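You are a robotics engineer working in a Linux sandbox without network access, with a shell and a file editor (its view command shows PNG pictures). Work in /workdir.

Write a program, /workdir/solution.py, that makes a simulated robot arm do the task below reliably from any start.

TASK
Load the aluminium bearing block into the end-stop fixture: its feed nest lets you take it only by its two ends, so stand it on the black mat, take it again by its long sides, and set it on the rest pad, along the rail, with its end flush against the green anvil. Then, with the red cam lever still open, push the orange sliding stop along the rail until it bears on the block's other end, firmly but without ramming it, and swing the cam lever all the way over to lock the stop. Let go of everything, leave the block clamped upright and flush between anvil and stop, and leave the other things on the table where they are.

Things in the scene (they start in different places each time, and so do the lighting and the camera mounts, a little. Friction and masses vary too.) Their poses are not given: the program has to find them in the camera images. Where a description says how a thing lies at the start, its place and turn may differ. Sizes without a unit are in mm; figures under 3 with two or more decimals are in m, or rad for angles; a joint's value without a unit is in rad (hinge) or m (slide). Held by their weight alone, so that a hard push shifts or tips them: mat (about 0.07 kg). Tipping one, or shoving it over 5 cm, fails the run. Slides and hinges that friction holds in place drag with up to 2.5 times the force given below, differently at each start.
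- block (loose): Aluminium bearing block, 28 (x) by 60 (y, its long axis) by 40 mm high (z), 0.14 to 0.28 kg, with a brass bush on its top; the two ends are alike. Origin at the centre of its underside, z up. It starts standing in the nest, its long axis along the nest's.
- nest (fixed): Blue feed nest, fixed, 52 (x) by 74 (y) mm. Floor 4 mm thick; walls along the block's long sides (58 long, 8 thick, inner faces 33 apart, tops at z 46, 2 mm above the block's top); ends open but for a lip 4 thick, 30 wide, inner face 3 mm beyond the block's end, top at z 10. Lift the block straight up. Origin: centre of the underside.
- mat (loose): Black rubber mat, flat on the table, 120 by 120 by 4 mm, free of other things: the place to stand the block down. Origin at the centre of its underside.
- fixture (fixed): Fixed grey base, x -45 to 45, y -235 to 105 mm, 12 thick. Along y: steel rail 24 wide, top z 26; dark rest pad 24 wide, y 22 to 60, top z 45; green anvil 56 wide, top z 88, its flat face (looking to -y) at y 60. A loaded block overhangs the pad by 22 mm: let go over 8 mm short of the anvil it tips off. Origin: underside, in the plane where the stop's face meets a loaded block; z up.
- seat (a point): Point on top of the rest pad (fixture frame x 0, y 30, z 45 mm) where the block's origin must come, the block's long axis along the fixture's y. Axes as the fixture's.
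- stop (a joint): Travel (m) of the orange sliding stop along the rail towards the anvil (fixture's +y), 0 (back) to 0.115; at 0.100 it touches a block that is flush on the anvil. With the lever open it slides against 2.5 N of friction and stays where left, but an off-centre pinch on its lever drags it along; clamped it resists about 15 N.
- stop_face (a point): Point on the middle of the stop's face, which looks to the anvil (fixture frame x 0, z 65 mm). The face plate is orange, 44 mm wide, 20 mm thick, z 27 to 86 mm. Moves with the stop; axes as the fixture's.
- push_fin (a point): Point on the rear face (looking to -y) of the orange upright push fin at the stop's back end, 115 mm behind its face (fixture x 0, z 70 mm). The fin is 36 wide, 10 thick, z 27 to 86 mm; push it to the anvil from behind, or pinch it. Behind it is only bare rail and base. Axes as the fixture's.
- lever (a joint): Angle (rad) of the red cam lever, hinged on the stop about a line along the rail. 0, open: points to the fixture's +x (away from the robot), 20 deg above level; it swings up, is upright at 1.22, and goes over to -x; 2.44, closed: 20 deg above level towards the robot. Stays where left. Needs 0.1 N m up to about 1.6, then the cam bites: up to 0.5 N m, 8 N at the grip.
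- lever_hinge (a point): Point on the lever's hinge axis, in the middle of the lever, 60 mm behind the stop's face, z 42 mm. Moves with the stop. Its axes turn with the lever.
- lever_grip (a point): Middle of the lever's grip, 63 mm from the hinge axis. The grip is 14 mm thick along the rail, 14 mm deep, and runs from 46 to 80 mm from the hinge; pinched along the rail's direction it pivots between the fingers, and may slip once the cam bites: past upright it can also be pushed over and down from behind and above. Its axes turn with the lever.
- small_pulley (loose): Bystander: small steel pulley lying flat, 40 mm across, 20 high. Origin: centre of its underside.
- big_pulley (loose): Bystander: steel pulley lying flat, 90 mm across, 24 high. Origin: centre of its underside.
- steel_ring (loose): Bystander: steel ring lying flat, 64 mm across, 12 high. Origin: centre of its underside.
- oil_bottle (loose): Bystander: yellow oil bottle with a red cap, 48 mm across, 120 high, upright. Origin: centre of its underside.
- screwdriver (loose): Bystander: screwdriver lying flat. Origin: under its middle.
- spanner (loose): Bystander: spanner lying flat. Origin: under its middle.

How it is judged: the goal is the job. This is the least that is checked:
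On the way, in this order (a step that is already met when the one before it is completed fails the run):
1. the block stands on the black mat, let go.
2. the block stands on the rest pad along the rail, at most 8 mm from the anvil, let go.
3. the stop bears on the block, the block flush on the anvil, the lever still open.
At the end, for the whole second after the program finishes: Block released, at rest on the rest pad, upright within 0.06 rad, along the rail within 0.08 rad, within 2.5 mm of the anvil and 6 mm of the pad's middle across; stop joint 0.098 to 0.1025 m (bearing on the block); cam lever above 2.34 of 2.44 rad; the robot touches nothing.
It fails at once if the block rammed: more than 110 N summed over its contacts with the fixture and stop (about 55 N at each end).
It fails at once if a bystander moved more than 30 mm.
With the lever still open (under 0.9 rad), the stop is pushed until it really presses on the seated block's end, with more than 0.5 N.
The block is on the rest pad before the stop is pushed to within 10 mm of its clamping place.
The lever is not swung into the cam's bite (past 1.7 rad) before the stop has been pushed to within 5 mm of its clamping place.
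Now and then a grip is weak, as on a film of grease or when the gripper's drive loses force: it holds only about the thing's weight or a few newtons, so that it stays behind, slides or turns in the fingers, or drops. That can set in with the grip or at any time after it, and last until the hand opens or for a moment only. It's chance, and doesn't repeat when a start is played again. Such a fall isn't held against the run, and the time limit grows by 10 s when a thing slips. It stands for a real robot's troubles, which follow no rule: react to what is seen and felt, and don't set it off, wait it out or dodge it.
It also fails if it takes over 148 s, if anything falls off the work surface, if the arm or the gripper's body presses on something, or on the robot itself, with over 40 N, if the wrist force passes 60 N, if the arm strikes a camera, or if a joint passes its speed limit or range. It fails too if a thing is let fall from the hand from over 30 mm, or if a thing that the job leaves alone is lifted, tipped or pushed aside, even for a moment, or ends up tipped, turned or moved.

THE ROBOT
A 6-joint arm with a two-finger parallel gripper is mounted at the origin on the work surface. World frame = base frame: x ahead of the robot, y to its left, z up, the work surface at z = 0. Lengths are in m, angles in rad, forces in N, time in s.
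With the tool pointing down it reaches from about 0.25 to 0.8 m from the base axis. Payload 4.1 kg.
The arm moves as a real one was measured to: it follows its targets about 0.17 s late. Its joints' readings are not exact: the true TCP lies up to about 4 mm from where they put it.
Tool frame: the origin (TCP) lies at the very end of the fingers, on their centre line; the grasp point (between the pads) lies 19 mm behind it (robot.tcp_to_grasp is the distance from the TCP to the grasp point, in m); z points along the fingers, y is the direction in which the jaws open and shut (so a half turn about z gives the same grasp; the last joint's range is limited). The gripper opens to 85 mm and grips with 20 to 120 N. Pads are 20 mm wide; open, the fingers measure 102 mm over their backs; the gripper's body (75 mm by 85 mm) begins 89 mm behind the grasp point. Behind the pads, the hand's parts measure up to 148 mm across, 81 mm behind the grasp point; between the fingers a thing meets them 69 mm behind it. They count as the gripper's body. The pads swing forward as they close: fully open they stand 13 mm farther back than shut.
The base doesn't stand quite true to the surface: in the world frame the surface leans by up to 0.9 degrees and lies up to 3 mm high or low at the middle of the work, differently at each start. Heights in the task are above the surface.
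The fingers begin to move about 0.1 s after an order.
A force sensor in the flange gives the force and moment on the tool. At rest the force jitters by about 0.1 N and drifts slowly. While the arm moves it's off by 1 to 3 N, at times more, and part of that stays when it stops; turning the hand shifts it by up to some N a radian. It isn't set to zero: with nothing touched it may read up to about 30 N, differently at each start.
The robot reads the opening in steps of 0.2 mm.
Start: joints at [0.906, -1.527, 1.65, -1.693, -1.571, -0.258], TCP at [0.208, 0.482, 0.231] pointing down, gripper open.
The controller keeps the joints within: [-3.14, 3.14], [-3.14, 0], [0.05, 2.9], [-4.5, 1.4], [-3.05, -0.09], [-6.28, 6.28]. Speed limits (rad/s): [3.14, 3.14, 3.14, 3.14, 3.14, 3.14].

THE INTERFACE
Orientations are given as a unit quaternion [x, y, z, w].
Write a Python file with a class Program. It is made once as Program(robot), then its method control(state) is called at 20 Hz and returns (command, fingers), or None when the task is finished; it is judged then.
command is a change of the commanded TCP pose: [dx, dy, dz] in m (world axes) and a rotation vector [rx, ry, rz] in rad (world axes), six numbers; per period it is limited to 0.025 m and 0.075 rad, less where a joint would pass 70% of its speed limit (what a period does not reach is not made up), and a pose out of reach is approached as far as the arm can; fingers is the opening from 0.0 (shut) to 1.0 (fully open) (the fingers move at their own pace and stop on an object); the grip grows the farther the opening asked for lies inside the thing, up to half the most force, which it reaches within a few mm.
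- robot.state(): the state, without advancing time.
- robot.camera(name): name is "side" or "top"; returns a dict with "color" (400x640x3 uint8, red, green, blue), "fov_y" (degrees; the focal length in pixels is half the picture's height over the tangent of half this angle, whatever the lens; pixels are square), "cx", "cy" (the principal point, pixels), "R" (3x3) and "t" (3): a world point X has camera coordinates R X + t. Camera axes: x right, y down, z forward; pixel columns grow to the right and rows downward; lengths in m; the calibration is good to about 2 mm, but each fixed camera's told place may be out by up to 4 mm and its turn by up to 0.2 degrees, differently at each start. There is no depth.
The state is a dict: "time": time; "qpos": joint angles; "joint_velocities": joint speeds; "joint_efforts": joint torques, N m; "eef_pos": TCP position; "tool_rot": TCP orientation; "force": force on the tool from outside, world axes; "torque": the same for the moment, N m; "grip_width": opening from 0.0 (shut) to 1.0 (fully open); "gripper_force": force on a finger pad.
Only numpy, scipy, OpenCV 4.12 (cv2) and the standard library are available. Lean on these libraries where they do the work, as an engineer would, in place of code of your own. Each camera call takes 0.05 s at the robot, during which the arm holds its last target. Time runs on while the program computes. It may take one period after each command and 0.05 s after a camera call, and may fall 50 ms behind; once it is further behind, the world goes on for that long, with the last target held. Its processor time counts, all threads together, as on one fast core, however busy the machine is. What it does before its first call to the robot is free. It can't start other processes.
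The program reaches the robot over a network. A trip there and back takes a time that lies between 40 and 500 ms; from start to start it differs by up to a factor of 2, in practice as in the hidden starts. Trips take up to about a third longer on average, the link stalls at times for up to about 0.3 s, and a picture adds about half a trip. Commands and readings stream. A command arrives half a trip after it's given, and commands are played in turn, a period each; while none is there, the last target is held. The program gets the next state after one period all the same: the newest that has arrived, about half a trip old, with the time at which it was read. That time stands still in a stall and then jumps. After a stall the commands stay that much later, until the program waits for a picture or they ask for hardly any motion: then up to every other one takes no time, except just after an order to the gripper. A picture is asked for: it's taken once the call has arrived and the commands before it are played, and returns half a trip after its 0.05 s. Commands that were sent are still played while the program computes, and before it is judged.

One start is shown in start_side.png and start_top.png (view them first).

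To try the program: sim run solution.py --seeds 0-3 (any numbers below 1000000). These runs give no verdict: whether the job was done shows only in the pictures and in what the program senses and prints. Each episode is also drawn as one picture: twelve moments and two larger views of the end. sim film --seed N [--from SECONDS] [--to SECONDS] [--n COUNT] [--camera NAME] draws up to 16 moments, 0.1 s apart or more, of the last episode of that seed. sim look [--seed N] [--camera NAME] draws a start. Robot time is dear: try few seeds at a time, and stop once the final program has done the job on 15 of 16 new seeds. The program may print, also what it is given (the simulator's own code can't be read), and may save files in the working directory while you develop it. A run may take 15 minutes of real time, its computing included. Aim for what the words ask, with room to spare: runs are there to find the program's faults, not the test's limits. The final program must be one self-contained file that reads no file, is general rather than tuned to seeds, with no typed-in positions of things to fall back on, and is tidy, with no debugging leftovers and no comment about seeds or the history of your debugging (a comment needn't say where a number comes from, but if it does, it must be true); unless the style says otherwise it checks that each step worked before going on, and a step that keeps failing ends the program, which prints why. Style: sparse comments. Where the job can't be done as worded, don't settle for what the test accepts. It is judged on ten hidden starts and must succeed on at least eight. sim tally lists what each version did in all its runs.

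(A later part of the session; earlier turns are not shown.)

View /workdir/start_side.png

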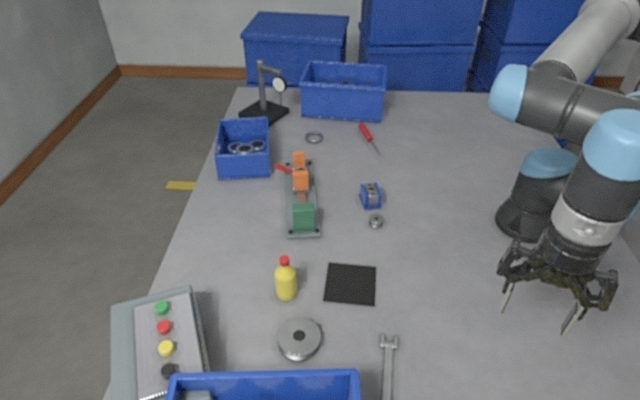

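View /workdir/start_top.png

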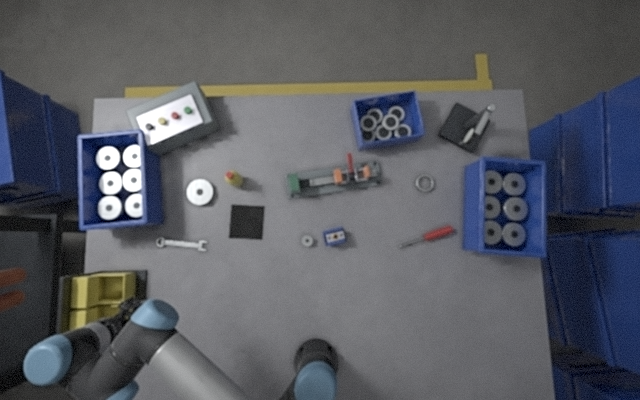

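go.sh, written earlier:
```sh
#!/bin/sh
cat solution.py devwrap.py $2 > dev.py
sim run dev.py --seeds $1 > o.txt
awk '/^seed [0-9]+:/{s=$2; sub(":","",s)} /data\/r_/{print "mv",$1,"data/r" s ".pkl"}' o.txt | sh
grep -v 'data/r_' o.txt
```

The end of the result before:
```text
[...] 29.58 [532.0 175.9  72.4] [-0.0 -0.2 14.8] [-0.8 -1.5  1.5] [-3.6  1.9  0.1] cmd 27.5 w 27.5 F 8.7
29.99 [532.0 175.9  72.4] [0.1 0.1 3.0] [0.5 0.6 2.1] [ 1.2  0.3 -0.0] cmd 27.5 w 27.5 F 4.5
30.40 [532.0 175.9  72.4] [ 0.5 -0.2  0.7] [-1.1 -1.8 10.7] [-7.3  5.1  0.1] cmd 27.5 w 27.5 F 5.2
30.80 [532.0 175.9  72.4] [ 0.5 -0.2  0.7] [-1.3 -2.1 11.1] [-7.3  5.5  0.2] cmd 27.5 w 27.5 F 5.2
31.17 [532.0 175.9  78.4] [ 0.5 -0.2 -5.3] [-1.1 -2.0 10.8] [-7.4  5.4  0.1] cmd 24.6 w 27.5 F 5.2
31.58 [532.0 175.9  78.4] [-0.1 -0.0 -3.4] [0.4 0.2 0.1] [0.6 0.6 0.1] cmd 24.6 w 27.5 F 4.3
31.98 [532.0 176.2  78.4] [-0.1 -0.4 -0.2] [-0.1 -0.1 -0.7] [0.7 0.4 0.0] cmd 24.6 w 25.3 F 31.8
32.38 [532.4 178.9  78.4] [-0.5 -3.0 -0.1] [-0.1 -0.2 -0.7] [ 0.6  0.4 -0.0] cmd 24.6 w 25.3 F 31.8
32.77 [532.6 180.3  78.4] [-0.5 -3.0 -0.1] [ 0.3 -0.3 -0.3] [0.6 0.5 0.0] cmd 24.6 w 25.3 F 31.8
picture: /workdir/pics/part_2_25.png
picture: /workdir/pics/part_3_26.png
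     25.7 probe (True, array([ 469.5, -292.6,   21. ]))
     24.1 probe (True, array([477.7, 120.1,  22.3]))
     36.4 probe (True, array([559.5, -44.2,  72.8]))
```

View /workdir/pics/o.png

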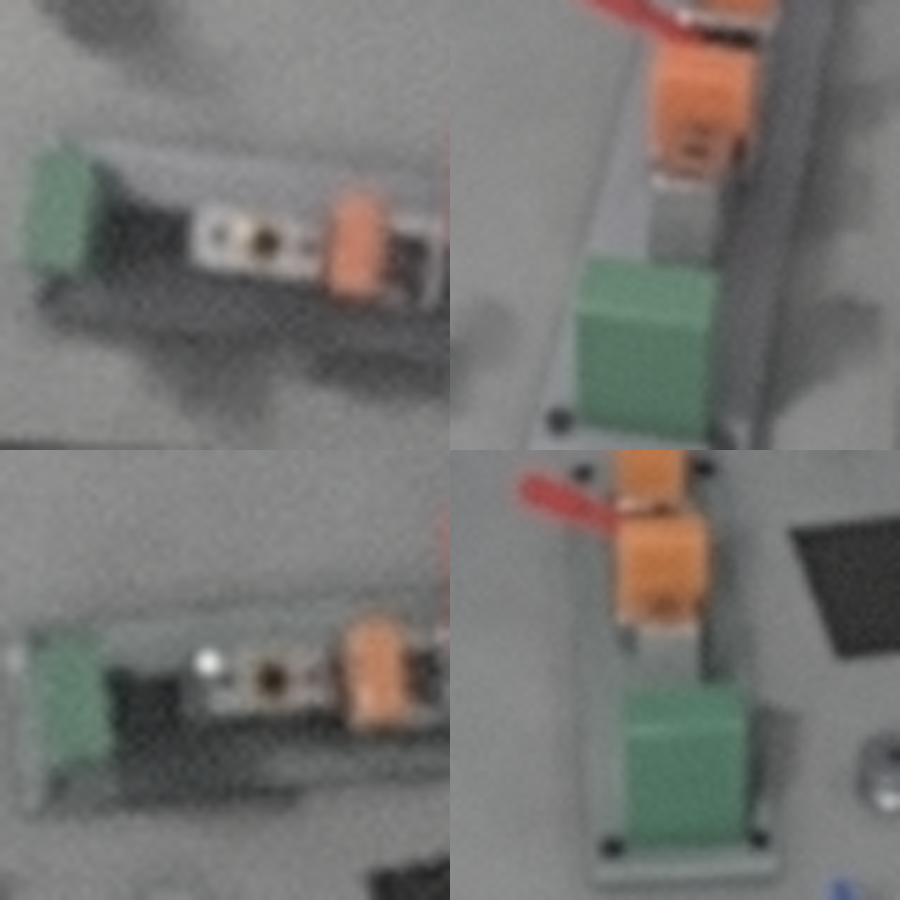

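```bash
cd /workdir; cat > t9.py <<'E'
from t7 import *
rows=[]
for s,k,q in ((20,2,(.54,.164)),(21,2,(.533,.045)),(24,2,(.483,.126)),(27,2,(.492,.048)),(23,1,(.406,.06))):
    d,P,H=load(s); q=np.r_[q,.03]
    rows.append(np.vstack([crop(P[k][0],q,20,380),crop(P[k][1],q,30,380)])); print(spot_top_face(P[k][0],q,yawed(EYE,np.arange(0,np.pi,.1)),35)[0])
cv2.imwrite('pics/o.png',np.hstack(rows)[...,::-1])
E
python3 t9.py; python3 lg.py data/r26.pkl 26 30 8
```

View /workdir/pics/o.png

```text
0.7035702466964722
0.7105755805969238
0.7095238566398621
0.7104700803756714
0.8252155184745789
26.18 [541.8  -7.5  87.4] [-82.2 -11.4  -0.1] [0.0 0.0 0.0] [0.0 0.0 0.0] cmd 24.6 w 25.5 F 42.7
26.57 [541.0  -1.5  87.4] [-46.8 -11.8   0.1] [-0.1 -0.1 -0.0] [-0.4 -0.1 -0.1] cmd 24.6 w 25.5 F 42.7
26.98 [541.0  -1.5  87.4] [-1.7 -6.3  0.0] [-0.5 -1.0  2.1] [-2.7  0.0  0.2] cmd 24.6 w 28.8 F 0.4
27.40 [541.0  -1.5  87.4] [ 0.0 -0.3 -0.0] [ 0.0 -0.2  2.0] [-0.3 -0.3 -0.1] cmd 38.6 w 24.5 F 0.0
27.80 [541.0  -1.5 103.6] [  0.0  -0.0 -16.2] [ 0.0 -0.1  2.0] [-0.3 -0.3 -0.1] cmd 38.6 w 24.5 F 0.0
28.18 [532.7  -1.5 150.9] [  8.4  -0.0 -63.5] [ 0.1 -0.1  2.0] [-0.4 -0.2 -0.1] cmd 38.6 w 38.6 F 0.0
28.59 [394.8  -1.5 166.2] [146.4  -0.1 -50.0] [0.4 0.4 1.5] [-0.5 -0.4 -0.2] cmd 38.6 w 38.6 F 0.0
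29.00 [272.2  -1.5 179.8] [242.1  -0.2 -27.2] [2.3 0.5 1.7] [-0.5 -2.0 -0.4] cmd 38.6 w 38.6 F 0.0
```

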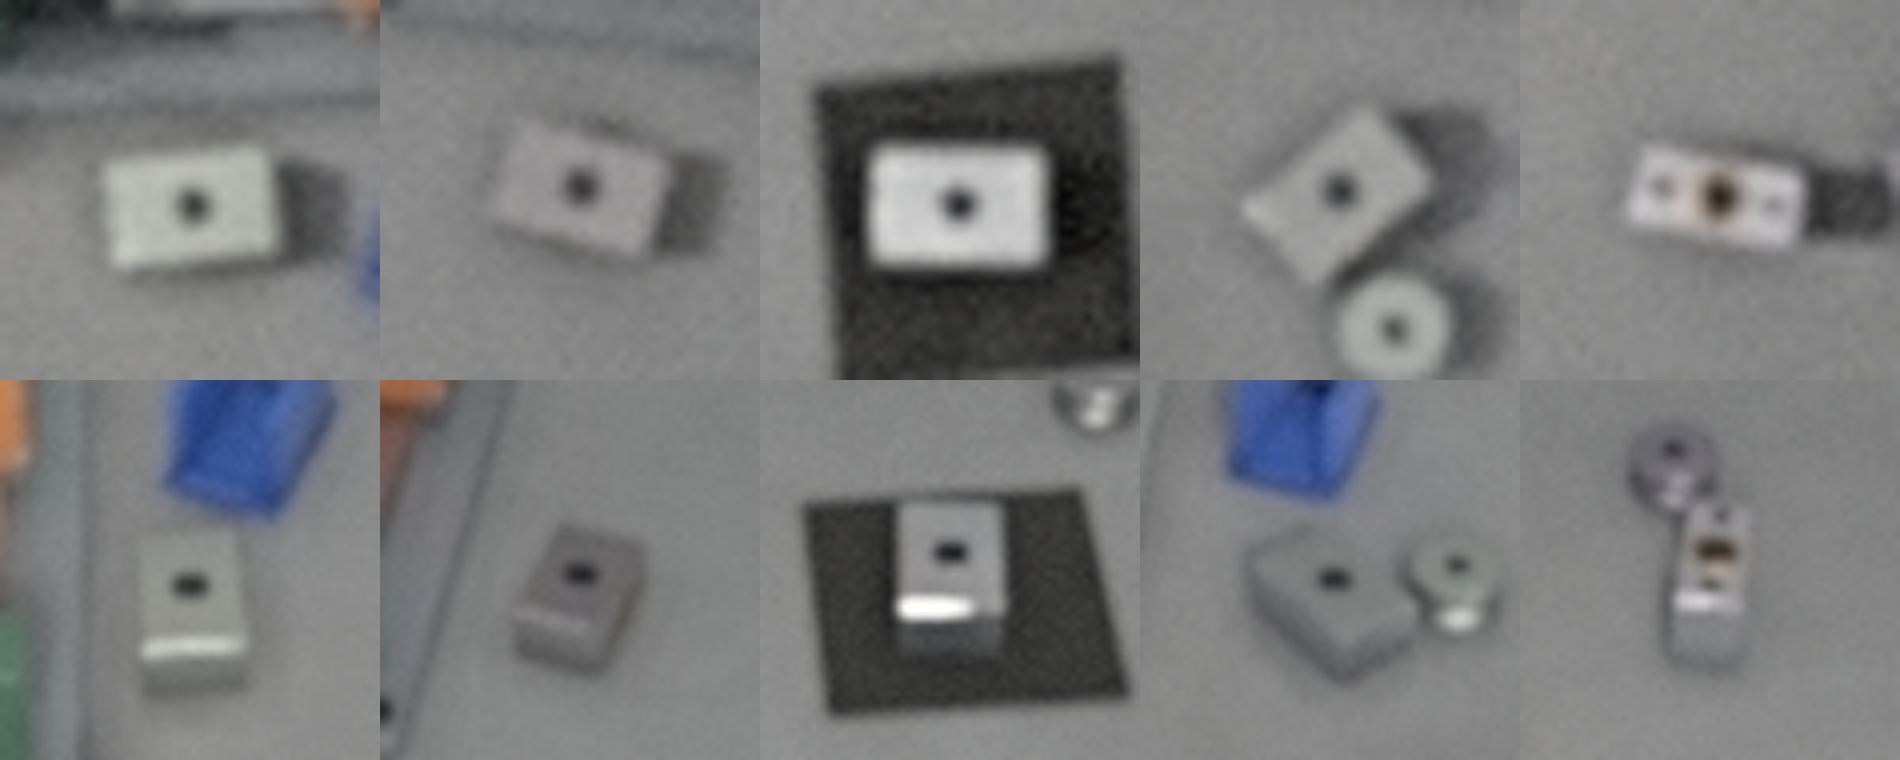

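```bash
cd /workdir; cat > t11.py <<'E'
from t7 import *
def feat(v,face):
    im=v.plan(face,(10,26),MM)@GREY_AND_HUE[:,:2]; x,y=np.mgrid[-10:11,-26:27]; r=np.hypot(x,y); h=np.hypot(x,abs(y)-20)
    rest=(r>13)&(h>6)
    return np.array([im[r<9,1].mean()-np.median(im[r>13,1]), 1-im[h<3,0].mean()/np.median(im[rest,0])])
A=[];B=[]
for s in list(range(12))+[12,15,17,19,23]:
    d,P,H=load(s); S=Scene(P[0])
    for k,q,R in ((0,point(S.nest,0,0,44),S.nest.R),(1,point(S.mat,0,0,44),S.fixture.R),(-2,point(S.fixture,0,30,85),S.fixture.R),(-1,point(S.fixture,0,30,85),S.fixture.R)):
        if k==1 and s>11: continue
        S.views=P[k]
        for c,L in((0,A),(1,B)):
            v=S.near(q)[c]; sc,f=spot_top_face(v,q,[R],12); L.append([sc,*feat(v,f)])
for L in A,B: print(np.percentile(L,[0,5,50,100],axis=0).T)
for s,k,q in ((20,2,(.54,.164)),(21,2,(.533,.045)),(24,2,(.483,.126)),(27,2,(.492,.048)),(22,2,(.488,.089)),(25,2,(.52,.14)),(26,2,(.55,-.04))):
    d,P,H=load(s); sc,f=spot_top_face(P[k][0],np.r_[q,.03],yawed(EYE,np.arange(0,np.pi,.1)),35); print(s,'%.2f'%sc,feat(P[k][0],f))
E
OMP_NUM_THREADS=1 python3 t11.py
```

```text
[[0.73 0.77 0.84 0.88]
 [0.05 0.06 0.09 0.15]
 [0.11 0.15 0.17 0.24]]
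[[0.58 0.6  0.79 0.89]
 [0.   0.02 0.06 0.14]
 [0.03 0.07 0.2  0.31]]
20 0.70 [-0.01  0.01]
21 0.71 [-0.01  0.01]
24 0.71 [-0.01  0.01]
27 0.71 [-0.01  0.01]
22 0.71 [-0.01  0.01]
25 0.78 [0.05 0.17]
26 0.82 [0.04 0.19]
```

```bash
cd /workdir; python3 - <<'E'
from ed import *
between("def resting_height(","# ---------------------------------------------------------------- vision",'''def at_rest(pose, boxes):
    """The block lowered, turned as it is, onto the table or the upright boxes, and whether it would stay so."""
    skin = BLOCK_SKIN @ pose.R.T
    ground = np.zeros(len(skin))
    for b in boxes:
        edges = (b.corners[[2, 4]] - b.corners[0])[:, :2]
        sizes = np.linalg.norm(edges, axis=1)
        local = (skin + pose.p - b.corners.mean(0))[:, :2] @ edges.T / sizes
        over = np.all(np.abs(local) < sizes / 2 - 2 * MM, axis=1)
        ground[over] = np.maximum(ground[over], b.corners[1, 2])
    needed = ground - skin[:, 2]
    footing = cv2.convexHull(np.float32(skin[needed > needed.max() - 3 * MM, :2] / MM))
    return Pose(pose.R, at_height(pose.p, needed.max())), cv2.pointPolygonTest(footing, (0, 0), True) > -2


''')
between("def top_face_pattern(","def spot_top_face(",'''# The block's top, a cell to the mm, as grey and warmth: the brass bush between two dark holes.
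FROM_BUSH = np.hypot(*np.mgrid[-10:11, -26:27])
FROM_HOLE = np.hypot(np.arange(-10, 11)[:, None], np.abs(np.arange(-26, 27)) - 20)
TOP_FACE = cv2.GaussianBlur(
    np.float32(np.dstack([-1.0 * (FROM_BUSH < 7) - 0.9 * (FROM_HOLE < 3.5), 0.5 * (FROM_BUSH < 9)])), (0, 0), 2.5)


def shows_bush(view, face):
    """Tells the block's top from its long side, whose one plain hole also resembles the pattern."""
    grey, warmth = cv2.split(view.plan(face, (10, 26), MM) @ GREY_AND_HUE[:, :2])
    brass = warmth[FROM_BUSH < 9].mean() - np.median(warmth[FROM_BUSH > 13])
    holes = 1 - grey[FROM_HOLE < 3].mean() / np.median(grey[(FROM_BUSH > 13) & (FROM_HOLE > 6)])
    return brass + holes > 0.07


''')
rep("        if score < 0.6:\n","        if score < 0.6 or not shows_bush(top, face):\n")
between("    def stray_block(","# ---------------------------------------------------------------- motion",'''    def sight_stray(self, track):
        """A point on the line of sight to a dropped block's uppermost face, and its turn if that is the top."""
        spots = self.newcomers(track)
        for p in spots + [at_height(p, 0.05) for p in track[:0:-10]]:
            top, before = self.near(p)[0], self.near(p, self.first)[0]
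            score, face = spot_top_face(top, p, yawed(EYE, np.arange(0, np.pi, 0.2)), 35)
            if score > 0.62 and spot_top_face(before, face.p, [face.R], 4)[0] < 0.5:
                return face.p, face.R if shows_bush(top, face) else None
        if not spots:
            raise Failure("the block is not to be seen")
        return spots[0], None

    def stray_block(self, track):
        """Finds a dropped block, on whichever face it lies."""
        spot, bush_up = self.sight_stray(track)
        shape = BLANK if bush_up is None else BLOCK
        views, around = self.near(spot), self.boxes_around(spot)
        ground = [b for b in around if b.part != "lever"]
        self.in_doubt = clearance(spot[None], [b for b in ground if b.part != "mat"]) < 0.04
        region = placed([box("region", (-36, 36), (-36, 36), (-25, 25))], EYE, spot)

        def resting(R):
            """The block at rest with the middle of its uppermost face on the line of sight."""
            k = np.abs(R[2]).argmax()
            rim, ray, p = R[:, k] * np.sign(R[2, k]) * BLOCK_SIZE[k] / 2, spot - views[0].eye, spot
            for _ in range(2):
                pose, _ = at_rest(Pose(R, p), ground)
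                p = spot + ray * (pose.p[2] + rim[2] - spot[2]) / ray[2] - rim
            return Pose(R, p)

        def error(pose):
            boxes = around + placed(shape, *pose)
            return sum(np.sum(np.log1p(Match(v, boxes, region, 1).miss(boxes) ** 2 / 0.01)) for v in views)

        def refined(pose):
            def moved(p):
                return Pose(turn(UP * p[2]) @ pose.R, pose.p + at_height(p, 0))
            p = fit(views[:1], lambda p: around + placed(shape, *moved(p)), np.zeros(3), [MM, MM, 0.03], ("block",), 1, 2)
            return at_rest(moved(p), ground)[0]

        if bush_up is None:
            rests = (turn(EYE[0] * np.pi / 2), turn(EYE[1] * np.pi / 2), turn(EYE[1] * np.pi))
            guesses = [min(map(resting, yawed(R, np.arange(0, np.pi, 0.25))), key=error) for R in rests]
        else:
            guesses = [resting(bush_up)]
        block = min(map(refined, guesses), key=error)
        if not at_rest(block, ground)[1]:
            level = [axis for axis in block.R.T if abs(axis[2]) < 0.5]
            tilted = [resting(turn(axis * a) @ block.R) for axis in level for a in np.arange(-0.7, 0.75, 0.1)]
            block = min((pose for pose in tilted if at_rest(pose, ground)[1]), key=error, default=block)
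        return self.with_bush(block) if bush_up is None and abs(block.R[2, 2]) < 0.7 else block

    def with_bush(self, block):
        """A tipped block's pose, turned about if need be: its top is the face with the bush, or else the hidden one."""
        def evidence(R):
            middle, total = block.p + R[:, 2] * 0.02, 0
            for view in self.near(block.p):
                if unit(view.eye - middle) @ R[:, 2] > 0.3:
                    score, face = spot_top_face(view, middle, [R], 7)
                    total += score - 0.5 if shows_bush(view, face) else -0.2
            return total

        return Pose(max(block.R, block.R * (-1, 1, -1), key=evidence), block.p)


''')
between("        if self.scene.in_doubt:\n            yield","        yield from arm.move(tcp, speed=0.2)",'''        if self.scene.in_doubt:
            above = tcp + UP * (half_height(block.R) + 6 * MM)
            if self.hand_room(block, axis, back) < 2 * MM:
                above[2] = max(above[2], *(b.corners[:, 2].max() + 4 * MM for b in self.scene.boxes_around(block.p)))
            yield from arm.move(above, speed=0.2)
            if (yield from arm.probe(tcp, (yield from arm.settle()), 6, 2.2 * MM, 0.006)):
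                if arm.state["eef_pos"][2] > tcp[2] + 10 * MM:
                    raise Setback("something is in the fingers' way")
                tcp = arm.state["eef_pos"] + UP * 2 * MM
''')
rep('''            arm.holding = None
            yield from arm.release(min(max(arm.width, arm.opening) + 14 * MM, FULL_OPEN))
''','''            if arm.opening < arm.width + MM:
                yield from arm.release(min(arm.width + 14 * MM, FULL_OPEN))
            arm.holding = None
''')
save()
E
cat > t10.py <<'E'
from t7 import *
import time
for s,k in ((20,1+1),(21,2),(22,2),(23,1),(24,1),(24,2),(25,2),(26,2),(27,2)):
    d,P,H=load(s); S=Scene(P[0]); S.views=P[k]; S.read_travel(); lk,tr=d['tracks'][k-1]; t=time.process_time(); b=S.find_block([Pose(*l) for l in lk],tr); print(s,k,b.p*1e3,within(S.fixture,b.p),b.R[2],'%.2f'%heading(b.R[:,1]),b.R[:,2],S.in_doubt,'%.1fs'%(time.process_time()-t))
for s,k,tr in ((14,2,[[.42,-.138,0],[.5,-.08,0],[.59,-.06,0]]),(15,2,[[.437,-.2,0],[.5,-.02,0],[.52,.06,0]]),(17,1,[[.43,-.09,0],[.43,-.03,0]]),(17,2,[[.43,-.03,0]]),(17,3,[[.41,.13,0]]),(19,2,[[.57,.09,0]])):
    d,P,H=load(s); S=Scene(P[0]); S.views=P[k]; t=time.process_time(); b=S.stray_block(list(np.array(tr))); print(s,k,b.p*1e3,b.R[2],'%.2f'%heading(b.R[:,0]),b.R[:,2],S.in_doubt,'%.1fs'%(time.process_time()-t))
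E
OMP_NUM_THREADS=1 python3 t10.py
```

```text
20 2 [539.9  165.43  14.  ] [-85.91  -3.75  14.  ] [-1.  0.  0.] 1.69 [0.99 0.12 0.  ] False 0.3s
21 2 [533.28  45.9   14.  ] [-105.1     9.41   14.  ] [-1.  0.  0.] -1.85 [-0.96  0.28  0.  ] False 0.4s
22 2 [487.88  89.25  14.  ] [-108.12   32.5    14.  ] [ 1.  0. -0.] 2.14 [-0.84 -0.54 -0.  ] False 0.3s
23 1 [406.01  60.43  20.  ] [-146.59  -49.71   20.  ] [0. 0. 1.] -1.73 [0. 0. 1.] False 0.1s
24 1 [378.28 -41.15  14.  ] [-265.48 -139.98   14.  ] [-1.  0.  0.] -2.29 [-0.75  0.66  0.  ] False 0.3s
24 2 [483.47 127.94  18.  ] [-159.69   28.74   18.  ] [-1.  0.  0.] 1.59 [1.   0.02 0.  ] False 0.5s
25 2 [522.36 132.62  46.  ] [ -3.64 -17.92  46.  ] [0. 0. 1.] -1.73 [0. 0. 1.] True 0.2s
26 2 [548.14 -42.61  46.  ] [  2.15 -16.9   46.  ] [0. 0. 1.] 1.67 [0. 0. 1.] True 0.2s
27 2 [491.69  46.93  14.  ] [-138.47   -2.58   14.  ] [ 1.  0. -0.] 2.31 [-0.74 -0.68 -0.  ] False 0.4s
14 2 [487.65 -62.59  20.  ] [0. 0. 1.] 2.85 [0. 0. 1.] False 0.1s
15 2 [507.05 -19.61  20.  ] [0. 0. 1.] -0.08 [0. 0. 1.] False 0.1s
17 1 [426.36 -26.83  30.  ] [0. 1. 0.] 0.27 [ 0.27 -0.96  0.  ] False 0.5s
17 2 [427.9  -39.18  30.  ] [0. 1. 0.] 0.28 [ 0.28 -0.96  0.  ] True 0.5s
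17 3 [406.8  132.73  34.  ] [-0.  1. -0.] -0.02 [-0.02 -1.   -0.  ] False 0.5s
19 2 [575.82  90.83  65.  ] [0. 0. 1.] 0.02 [0. 0. 1.] True 0.2s
```

```bash
cd /workdir; python3 - <<'E'
from ed import *
rep('''            if arm.opening < arm.width + MM:
                yield from arm.release(min(arm.width + 14 * MM, FULL_OPEN))
            arm.holding = None
''','''            yield from arm.release(max(arm.width, arm.opening) + 14 * MM)
''')
rep('''                    raise Setback("something''','''                    yield from arm.move(at_height(arm.p, TRAVEL_HEIGHT))
                    raise Setback("something''')
rep('''        self.holding = None
        yield from self.fingers(min(self.opening + 4 * MM, opening), 0.03)
        yield from self.fingers(opening)
''','''        self.holding, opening = None, min(opening, FULL_OPEN)
        yield from self.fingers(min(self.opening + 4 * MM, opening), 0.03)
        yield from self.fingers(opening)
''')
rep("arm.release(min(arm.holding + 25 * MM, FULL_OPEN))","arm.release(arm.holding + 25 * MM)")
save()
E
./go.sh 20-27 drop.py | grep -v "read_\|probe\|drawn\|calib"
```

```text
seed 20: ran (132.51 s, 2.25 s of it while the program computed)
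  peaks (forces smoothed over 0.04 s; joint_speed as a share of its limit): {'wrist_N': 25.29, 'joint_speed': 0.51}
  printed:
      7.1 grip 57.5 46.7
     14.8 find_block [ 415.3 -207.5   24. ] fix [-234.2 -367.9   24. ] yaw 0.024 up [0. 0. 1.]
     21.2 grip 25.5 45.5
    DROP ('x', -28.882101081175016)
    setback at 26 s: the grip was lost
     28.2 stray_block STRAY
     28.2 find_block [535.6 174.2  14. ] fix [-89.6   5.3  14. ] yaw 0.051 up [-1.  0.  0.]
     35.0 grip 57.3 39.9
     44.1 stray_block STRAY
     44.1 find_block [ 416.2 -203.6   18. ] fix [-233.1 -364.1   18. ] yaw -1.491 up [ 1.  0. -0.]
     49.7 grip 57.5 41.7
     59.9 stray_block STRAY
     59.9 find_block [ 416.1 -203.1   18. ] fix [-233.1 -363.6   18. ] yaw -1.485 up [-1.  0.  0.]
     66.9 grip 57.3 42.4
     81.0 find_block [ 415.6 -199.1   24. ] fix [-233.4 -359.6   24. ] yaw 1.528 up [0. 0. 1.]
     87.5 grip 25.5 45.3
     92.6 held_block [-0.  25.1 90. ]
    101.9 find_block [624.6 205.4  65. ] fix [ 1.2 30.7 65. ] yaw 0.008 up [0. 0. 1.]
    112.7 push_stop [ -0.  -60.8  42. ]
    115.8 grip 13.3 11.2
    129.7 find_block [624.7 205.3  65. ] fix [ 1.3 30.6 65. ] yaw 0.018 up [0. 0. 1.]
    done: the block is clamped
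seed 21: ran (120.78 s, 1.78 s of it while the program computed)
  peaks (forces smoothed over 0.04 s; joint_speed as a share of its limit): {'wrist_N': 37.88, 'joint_speed': 0.51}
  printed:
      6.9 grip 57.5 48.8
     17.1 find_block [ 473.3 -263.    24. ] fix [-127.5 -304.4   24. ] yaw 0.025 up [0. 0. 1.]
     24.0 grip 25.5 48.2
    DROP ('x', -38.97849837253182)
    setback at 28 s: the grip was lost
     30.4 stray_block STRAY
     30.4 find_block [534.6  47.7  14. ] fix [-104.    11.3   14. ] yaw -0.174 up [-1.  0.  0.]
     37.2 grip 57.3 41.8
     45.9 stray_block STRAY
     45.9 find_block [ 471.1 -268.7   18. ] fix [-129.  -310.4   18. ] yaw -1.495 up [-1.  0.  0.]
     53.2 grip 57.5 45.3
     67.2 find_block [ 471.8 -258.8   24. ] fix [-129.5 -300.5   24. ] yaw 1.418 up [0. 0. 1.]
     74.0 grip 25.5 48.2
     78.7 held_block [ 1.4 22.3 90. ]
     89.0 find_block [638.4  53.2  65. ] fix [-1.6 29.3 65. ] yaw 0.017 up [0. 0. 1.]
    100.9 push_stop [  0.  -61.5  42. ]
    104.0 grip 13.3 12.7
    117.7 find_block [638.7  52.9  65. ] fix [-1.3 29.1 65. ] yaw -0.004 up [0. 0. 1.]
    done: the block is clamped
seed 22: stopped at 57.51 s: the arm or the gripper's body pressed on something with over 40 N (57.51 s, 1.15 s of it while the program computed)
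  peaks (forces smoothed over 0.04 s; joint_speed as a share of its limit): {'wrist_N': 12.41, 'joint_speed': 0.5}
  printed:
      6.9 grip 57.5 45.3
     15.0 find_block [ 429.4 -171.5   24. ] fix [-184.7 -223.5   24. ] yaw 0.024 up [0. 0. 1.]
     21.6 grip 25.5 44.2
    DROP ('x', -59.324457882139605)
    setback at 25 s: the grip was lost
     27.2 stray_block STRAY
     27.2 find_block [488.1  88.   14. ] fix [-108.    31.2   14. ] yaw -0.486 up [ 1.  0. -0.]
     33.5 grip 57.3 39.5
     42.7 stray_block STRAY
     42.7 find_block [ 428.5 -172.1   18. ] fix [-185.6 -224.1   18. ] yaw -1.482 up [-1.  0.  0.]
     50.0 grip 57.3 41.7
seed 23: ran (121.93 s, 1.99 s of it while the program computed)
  peaks (forces smoothed over 0.04 s; joint_speed as a share of its limit): {'wrist_N': 34.51, 'joint_speed': 0.49}
  printed:
      7.0 grip 57.5 46.2
    DROP ('t', 9.468858591175783)
    setback at 11 s: the grip was lost
     12.2 stray_block STRAY
     12.2 find_block [446.2  61.   14. ] fix [-106.5  -53.2   14. ] yaw -0.250 up [-1.  0.  0.]
     18.9 grip 57.3 41.8
     27.9 stray_block STRAY
     27.9 find_block [ 469.7 -296.    18. ] fix [-118.9 -410.7   18. ] yaw -1.438 up [ 1.  0. -0.]
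     34.0 grip 57.5 47.6
     45.0 stray_block STRAY
     45.0 find_block [ 469.9 -297.8   18. ] fix [-118.9 -412.6   18. ] yaw -1.516 up [-1.  0.  0.]
     52.6 grip 57.5 45.6
     67.2 find_block [ 469.  -287.3   24. ] fix [-118.8 -402.    24. ] yaw 1.447 up [0. 0. 1.]
     74.3 grip 25.5 48.4
     79.6 held_block [ 2.  21.7 90. ]
     90.0 find_block [543.8 154.4  65. ] fix [-0.1 30.  65. ] yaw 0.008 up [0. 0. 1.]
    101.8 push_stop [ -0.  -59.2  42. ]
    105.0 grip 13.3 12.4
    118.7 find_block [544.  154.4  65. ] fix [ 0.1 30.  65. ] yaw 0.008 up [0. 0. 1.]
    done: the block is clamped
seed 24: stopped at 17.90 s: the force at the wrist passed 60 N (17.9 s, 0.78 s of it while the program computed)
  peaks (forces smoothed over 0.04 s; joint_speed as a share of its limit): {'wrist_N': 63.14, 'joint_speed': 0.67}
  printed:
      7.7 grip 57.5 43.9
    DROP ('t', 9.25187512750185)
    setback at 10 s: the grip was lost
     12.0 stray_block STRAY
     12.0 find_block [378.2 -41.2  14. ] fix [-265.6 -140.    14. ] yaw -0.723 up [-1.  0.  0.]
seed 25: ran (70.91 s, 0.89 s of it while the program computed)
  peaks (forces smoothed over 0.04 s; joint_speed as a share of its limit): {'wrist_N': 41.12, 'joint_speed': 0.44}
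  printed:
      7.8 grip 57.5 49.9
     18.2 find_block [371.2 230.6  24. ] fix [-166.7   58.7   24. ] yaw 0.018 up [0. 0. 1.]
     25.1 grip 25.5 45.1
    DROP ('x', -6.112266742991679)
     28.1 held_block None
     39.4 find_block [529.3 179.9  65. ] fix [-3.2 29.8 65. ] yaw -0.012 up [0. 0. 1.]
     50.8 push_stop [ -0.  -59.2  42. ]
     54.0 grip 13.3 11.3
     67.7 find_block [530.  180.4  65. ] fix [-2.5 30.5 65. ] yaw -0.010 up [0. 0. 1.]
    done: the block is clamped
seed 26: ran (138.27 s, 8.13 s of it while the program computed)
  peaks (forces smoothed over 0.04 s; joint_speed as a share of its limit): {'wrist_N': 30.65, 'joint_speed': 0.5}
  printed:
      7.2 grip 57.5 44.5
     16.3 find_block [ 417.9 -164.8   24. ] fix [-141.7 -122.7   24. ] yaw -0.015 up [0. 0. 1.]
     23.6 grip 25.5 43.4
    DROP ('x', -2.3327832392226924)
    setback at 27 s: the grip was lost
     29.1 stray_block STRAY
     29.1 find_block [548.1 -42.6  46. ] fix [  2.2 -16.9  46. ] yaw 0.024 up [0. 0. 1.]
     44.6 grip 25.7 50.3
     47.5 held_block None
     59.3 stray_block STRAY
     59.3 find_block [546.7 -25.9  54. ] fix [ 2.7 -0.1 54. ] yaw -0.797 up [-0.  -0.3 -1. ]
    setback at 80 s: the fingers got no firm hold
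     81.6 stray_block STRAY
     81.6 find_block [521.  -41.8  35.9] fix [-24.7 -12.8  35.9] yaw -0.040 up [-0.4  0.  -0.9]
    setback at 93 s: something is in the fingers' way
     94.6 stray_block STRAY
     94.6 find_block [521.  -41.8  35.9] fix [-24.7 -12.8  35.9] yaw -0.040 up [-0.4  0.  -0.9]
    setback at 106 s: something is in the fingers' way
    107.7 stray_block STRAY
    107.7 find_block [521.  -41.7  35.9] fix [-24.7 -12.8  35.9] yaw -0.041 up [-0.4  0.  -0.9]
    setback at 120 s: something is in the fingers' way
    120.9 stray_block STRAY
    120.9 find_block [521.  -43.7  35.9] fix [-24.9 -14.8  35.9] yaw -0.040 up [-0.4  0.  -0.9]
    setback at 133 s: something is in the fingers' way
    133.9 stray_block STRAY
    133.9 find_block [521.  -41.8  35.9] fix [-24.7 -12.9  35.9] yaw -0.036 up [-0.4 -0.  -0.9]
    stopped: the block could not be set on the rest pad
seed 27: ran (124.04 s, 1.88 s of it while the program computed)
  peaks (forces smoothed over 0.04 s; joint_speed as a share of its limit): {'wrist_N': 31.53, 'joint_speed': 0.54}
  printed:
      7.9 grip 57.5 47.7
     17.2 find_block [360.8 271.4  24. ] fix [-281.6  214.3   24. ] yaw 0.019 up [0. 0. 1.]
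     24.4 grip 25.5 46.3
    DROP ('x', -19.699788250991098)
    setback at 28 s: the grip was lost
     30.6 stray_block STRAY
     30.6 find_block [548.3  65.8  14. ] fix [-82.9  19.4  14. ] yaw 0.056 up [-1.  0.  0.]
     38.0 grip 57.3 42.6
     46.9 stray_block STRAY
     46.9 find_block [361.2 278.   18. ] fix [-281.6  220.9   18. ] yaw -1.530 up [ 1.  0. -0.]
     54.4 grip 57.5 42.9
     69.4 find_block [362.  271.7  24. ] fix [-280.5  214.6   24. ] yaw 1.498 up [0. 0. 1.]
     76.7 grip 25.5 46.6
     81.3 held_block [ 0.2 26.7 90. ]
     91.7 find_block [632.7  71.   65. ] fix [ 1.  29.3 65. ] yaw 0.023 up [0. 0. 1.]
    103.5 push_stop [ -0.  -60.3  42. ]
    106.9 grip 13.3 12.2
    120.8 find_block [633.   70.7  65. ] fix [ 1.3 29.1 65. ] yaw 0.013 up [0. 0. 1.]
    done: the block is clamped
8 run
```

View /workdir/pics/film_56_22.png

```bash
cd /workdir; ls -t pics | head -10; grep -A14 "^seed 26" o.txt | head -0; sed -n '/^seed 26/,/59.3 find/p' o.txt; python3 lg.py data/r26.pkl 43 58 10; cat > t9.py <<'E'
from t7 import *
rows=[]
d,P,H=load(26); S=Scene(P[0]); q=point(S.fixture,0,0,40)
rows=[np.vstack([crop(P[k][0],q,25,380),crop(P[k][1],q,35,380)]) for k in (2,3,4)]
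rows.append(np.vstack([crop(H[0],q,45,380)]*2))
d,P,H=load(24); q=np.array([.378,-.041,.02]); rows.append(np.vstack([crop(P[1][0],q,25,380),crop(P[1][1],q,35,380)]))
cv2.imwrite('pics/o.png',np.hstack(rows)[...,::-1])
E
python3 t9.py
```

View /workdir/pics/o.png

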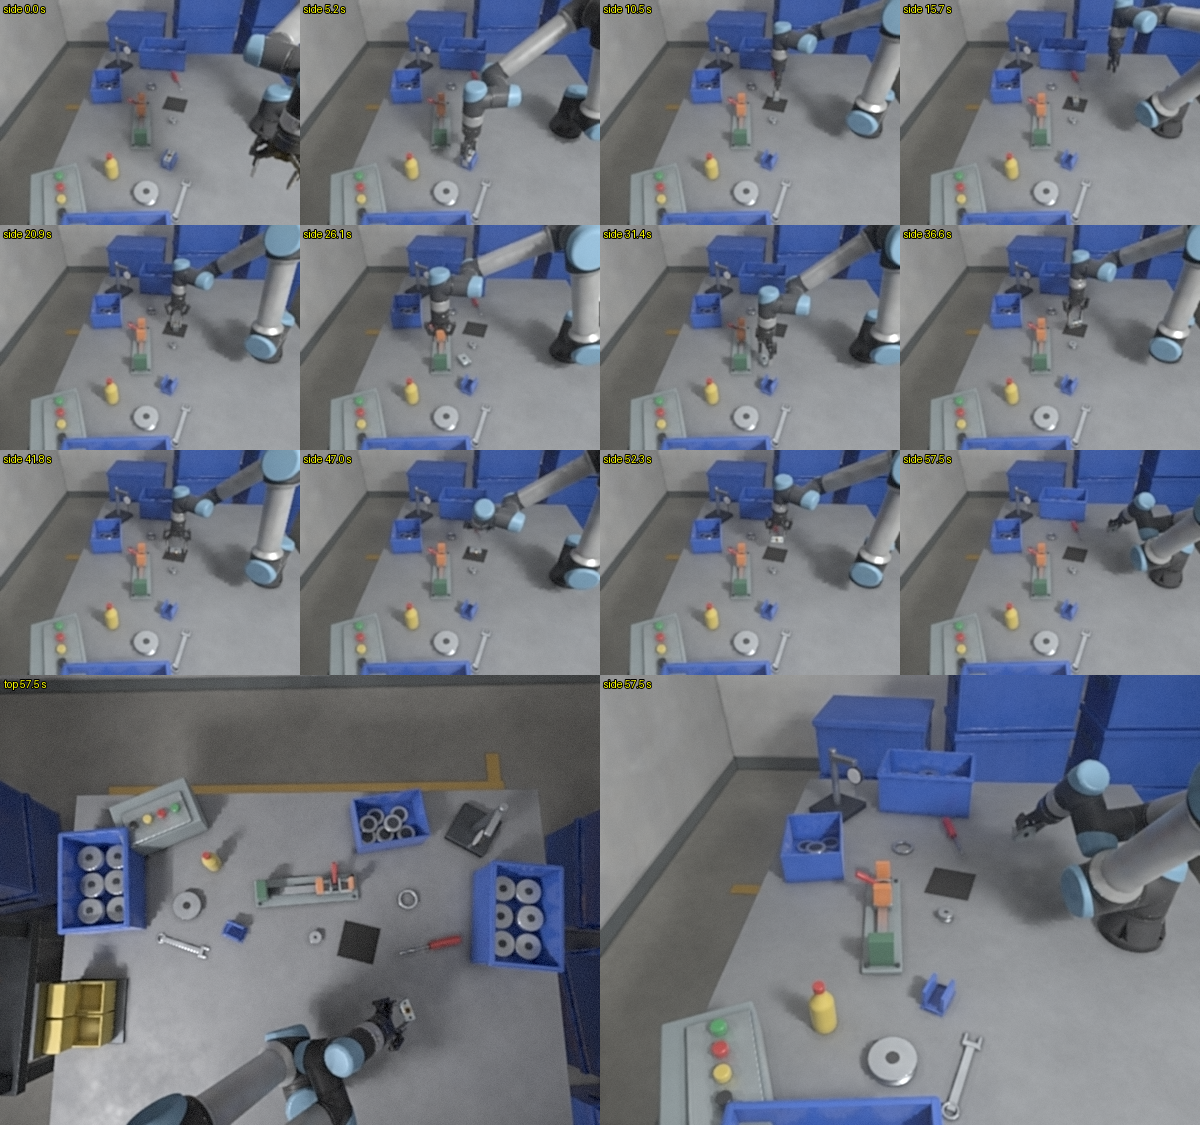

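```text
film_56_27.png
film_56_26.png
film_56_25.png
film_56_24.png
film_56_23.png
film_56_22.png
film_56_21.png
film_56_20.png
o.png
part_3_26.png
seed 26: ran (138.27 s, 8.13 s of it while the program computed)
  peaks (forces smoothed over 0.04 s; joint_speed as a share of its limit): {'wrist_N': 30.65, 'joint_speed': 0.5}
  printed:
    /workdir/data/r_1799215617802609103.pkl
      0.0 read_lever 43.1 0.166
      7.2 grip 57.5 44.5
     14.4 probe (True, array([ 416.9, -166.1,   18.7]))
     16.3 read_travel 43.3
     16.3 find_block [ 417.9 -164.8   24. ] fix [-141.7 -122.7   24. ] yaw -0.015 up [0. 0. 1.]
     16.3 calibrate [ 0.1 -1.2  0. ]
     23.6 grip 25.5 43.4
    DROP ('x', -2.3327832392226924)
    setback at 27 s: the grip was lost
     29.1 read_travel 43.5
     29.1 stray_block STRAY
     29.1 find_block [548.1 -42.6  46. ] fix [  2.2 -16.9  46. ] yaw 0.024 up [0. 0. 1.]
     42.5 probe (False, array([548.3, -43.9,  43.7]))
     44.6 grip 25.7 50.3
     47.5 held_block None
     52.3 probe (True, array([541.7,  -2.6,  73.4]))
     57.4 probe (True, array([542. ,  -3.8,  61.8]))
     59.3 read_travel 41.8
     59.3 stray_block STRAY
     59.3 find_block [546.7 -25.9  54. ] fix [ 2.7 -0.1 54. ] yaw -0.797 up [-0.  -0.3 -1. ]
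seed 26 drawn, picture: /workdir/pics/film_56_26.png
seed 27 drawn, picture: /workdir/pics/film_56_27.png
8 run
43.19 [548.3 -43.9  43.4] [-0.0 -0.0 -0.0] [0.0 0.0 0.0] [0.0 0.0 0.0] cmd 39.5 w 56.1 F 0.0
43.70 [548.3 -43.9  43.4] [-0.0 -0.0 -0.0] [ 0.3 -0.0  0.3] [-0.1 -0.1  0.1] cmd 24.6 w 45.0 F 0.0
44.21 [548.3 -43.9  43.4] [-0.0 -0.0 -0.0] [ 0.2 -0.0 -0.3] [-0.0 -0.0  0.0] cmd 24.6 w 29.6 F 0.0
44.72 [548.3 -43.9  54.8] [  0.2  -0.1 -11.1] [-0.4  0.2  4.5] [-0.3  2.6  0.0] cmd 24.6 w 25.7 F 50.3
45.23 [547.6 -40.1  87.4] [  0.5  -3.7 -42.7] [ 0.3  0.2 -3.1] [-0.2  0.1 -0.1] cmd 24.6 w 25.7 F 49.8
45.73 [541.7  -7.0  87.4] [  6.6 -36.8  -5.0] [-0.0  0.1 -2.5] [-0.6 -0.3  0.1] cmd 24.6 w 25.7 F 49.8
46.22 [541.0  -1.5  87.4] [  2.3 -14.9  -0.2] [ 0.1  0.6 -2.0] [ 0.4 -0.1  0.1] cmd 24.6 w 25.7 F 49.8
46.72 [541.0  -1.5  87.4] [ 0.3 -1.1  0.3] [ 0.5 -3.3  3.0] [-8.6 -0.9  0.1] cmd 24.6 w 25.7 F 50.3
47.20 [541.0  -1.5  87.4] [ 0.4 -0.5  0.4] [ 0.6 -4.2  3.8] [-10.3  -1.0   0.2] cmd 24.6 w 25.7 F 50.4
48.52 [541.0  -1.5  83.5] [ 0.4 -0.5  4.3] [ 0.6 -4.1  4.0] [-10.2  -1.0   0.2] cmd 27.5 w 25.7 F 50.4
49.02 [541.0  -1.5  72.4] [ 0.2 -0.3 15.2] [ 0.9 -2.5  2.0] [-6.1 -1.5 -0.0] cmd 27.5 w 27.5 F 16.3
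49.52 [541.0  -1.5  72.4] [ 0.6 -1.2  2.0] [ 1.6 -9.0  6.0] [-24.4  -2.8   0.2] cmd 27.5 w 27.5 F 9.4
50.01 [541.0  -1.5  72.4] [ 0.6 -1.2  0.8] [ 0.8 -9.2  7.1] [-24.3  -1.5   0.5] cmd 27.5 w 27.5 F 9.6
50.52 [541.0  -1.5  72.4] [ 0.6 -1.2  0.8] [ 0.7 -9.3  7.0] [-24.2  -1.6   0.5] cmd 24.6 w 27.5 F 9.6
51.00 [541.0  -1.5  72.4] [ 0.7 -1.3  0.9] [-0.1 -9.5  9.2] [-24.2   1.3   0.8] cmd 24.6 w 25.7 F 56.0
51.51 [541.0  -1.5  72.4] [ 0.7 -1.3  0.9] [-0.2 -9.4  9.3] [-24.2   1.3   0.8] cmd 24.6 w 25.7 F 56.0
52.02 [540.8   0.1  72.4] [ 0.9 -2.9  0.9] [-0.2 -9.4  9.1] [-24.2   1.4   0.8] cmd 24.6 w 25.7 F 56.0
52.52 [540.8   0.3  72.4] [ 1.0 -2.5  1.2] [  0.8 -16.5  10.7] [-45.3  -0.9   0.9] cmd 24.6 w 25.7 F 56.1
53.00 [540.8   0.3  72.4] [ 1.0 -2.3  1.3] [  0.8 -17.8  11.1] [-47.3  -1.3   0.9] cmd 24.6 w 25.7 F 56.1
53.52 [540.8   0.3  72.4] [ 1.0 -2.3  1.3] [  1.0 -17.7  11.3] [-47.8  -1.2   0.9] cmd 24.6 w 25.7 F 56.1
54.00 [541.1  -2.4  72.4] [0.7 0.3 1.3] [  0.7 -17.6  11.2] [-47.8  -1.3   0.9] cmd 24.6 w 25.7 F 56.1
54.50 [541.1  -2.4  69.4] [ 0.7 -0.4  4.0] [ 0.8 -6.3  8.7] [-15.4  -2.5   0.3] cmd 27.5 w 25.7 F 55.9
55.01 [541.1  -2.4  68.0] [ 0.6 -0.9  3.9] [ 1.6 -6.6  5.5] [-17.0  -4.6   0.0] cmd 27.5 w 27.5 F 10.1
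55.52 [541.1  -2.4  65.8] [ 0.7 -1.0  4.0] [ 2.2 -7.6  5.9] [-20.0  -4.2   0.1] cmd 27.5 w 27.5 F 10.5
55.97 [541.1  -2.4  63.2] [ 0.7 -1.1  4.0] [ 1.9 -8.5  6.6] [-21.7  -4.3   0.2] cmd 27.5 w 27.5 F 11.1
56.50 [541.1  -2.4  61.4] [ 0.8 -1.2  4.0] [ 2.0 -8.5  7.2] [-21.8  -3.9   0.2] cmd 27.5 w 27.5 F 11.6
57.02 [541.1  -2.4  59.3] [ 0.8 -1.2  4.0] [ 1.8 -9.2  7.8] [-23.8  -3.1   0.3] cmd 27.5 w 27.5 F 12.2
57.48 [541.1  -2.4  58.1] [ 1.0 -1.4  3.5] [-2.4 -9.7 19.7] [-24.4   9.1   1.0] cmd 39.0 w 27.5 F 13.6
```

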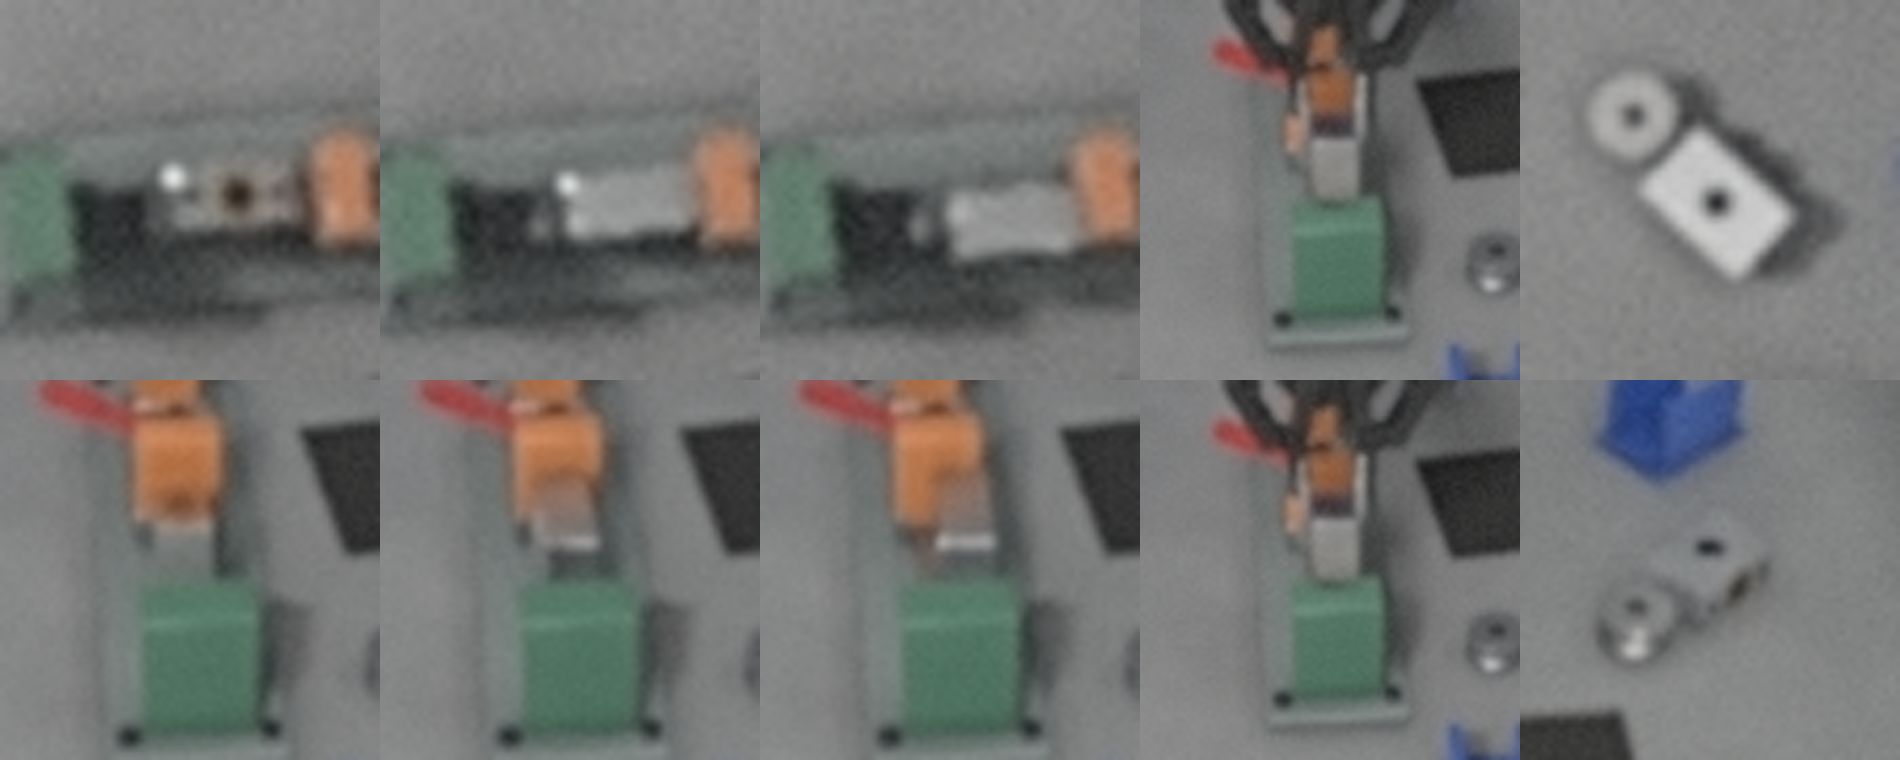

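```bash
cd /workdir; python3 - <<'E'
import pickle,numpy as np
np.set_printoptions(precision=2,suppress=True,linewidth=200)
for s in (22,21,20):
    L=pickle.load(open(f'data/r{s}.pkl','rb'))['log']; q=np.array([l[0]['qpos'] for l in L]); print(s,len(L),q.min(0),q.max(0))
L=pickle.load(open(f'data/r22.pkl','rb'))['log']
for l in L[::40]: print('%.1f'%l[0]['time'],l[0]['qpos'])
E
sim film --seed 22 --from 50 --to 57.5 --n 12
```

View /workdir/pics/part_4_22.png

```text
22 775 [-1.   -2.17  1.61 -2.31 -1.57 -1.06] [ 0.91 -1.25  2.23 -1.64 -1.57  4.04]
21 2164 [-1.14 -2.21  1.37 -3.   -2.3  -1.02] [ 0.91 -1.04  2.25 -1.61 -1.57  4.18]
20 2402 [-1.05 -2.01  1.35 -2.97 -2.32 -2.62] [ 0.91 -1.04  2.39 -1.69 -1.57  4.32]
0.0 [ 0.91 -1.53  1.65 -1.69 -1.57 -0.26]
3.4 [ 0.3  -1.53  1.84 -1.87 -1.57  0.47]
5.4 [ 0.2  -1.33  2.02 -2.26 -1.57  0.62]
7.2 [ 0.2  -1.33  2.02 -2.26 -1.57  0.62]
9.3 [-0.09 -1.56  2.08 -2.1  -1.57  0.16]
11.4 [-0.67 -1.56  2.09 -2.1  -1.57 -0.74]
13.3 [-0.67 -1.47  2.17 -2.27 -1.57 -0.74]
16.6 [-0.99 -2.06  2.19 -1.7  -1.57 -1.06]
18.6 [-0.67 -1.63  1.98 -1.92 -1.57  0.85]
20.5 [-0.67 -1.47  2.18 -2.28 -1.57  0.85]
22.6 [-0.67 -1.52  2.13 -2.18 -1.57  0.85]
24.6 [-0.11 -1.44  1.94 -2.07 -1.57  1.39]
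26.6 [-0.07 -1.29  1.62 -1.9  -1.57  1.43]
29.9 [-0.11 -1.72  2.02 -1.87 -1.57  2.16]
31.9 [-0.09 -1.37  2.1  -2.3  -1.57  2.49]
33.9 [-0.09 -1.37  2.1  -2.3  -1.57  2.49]
35.9 [-0.32 -1.55  2.09 -2.11 -1.57  3.11]
37.9 [-0.67 -1.56  2.1  -2.11 -1.57  4.04]
39.9 [-0.67 -1.46  2.18 -2.29 -1.57  4.04]
41.9 [-0.67 -1.46  2.18 -2.3  -1.57  4.04]
picture: /workdir/pics/part_4_22.png
```

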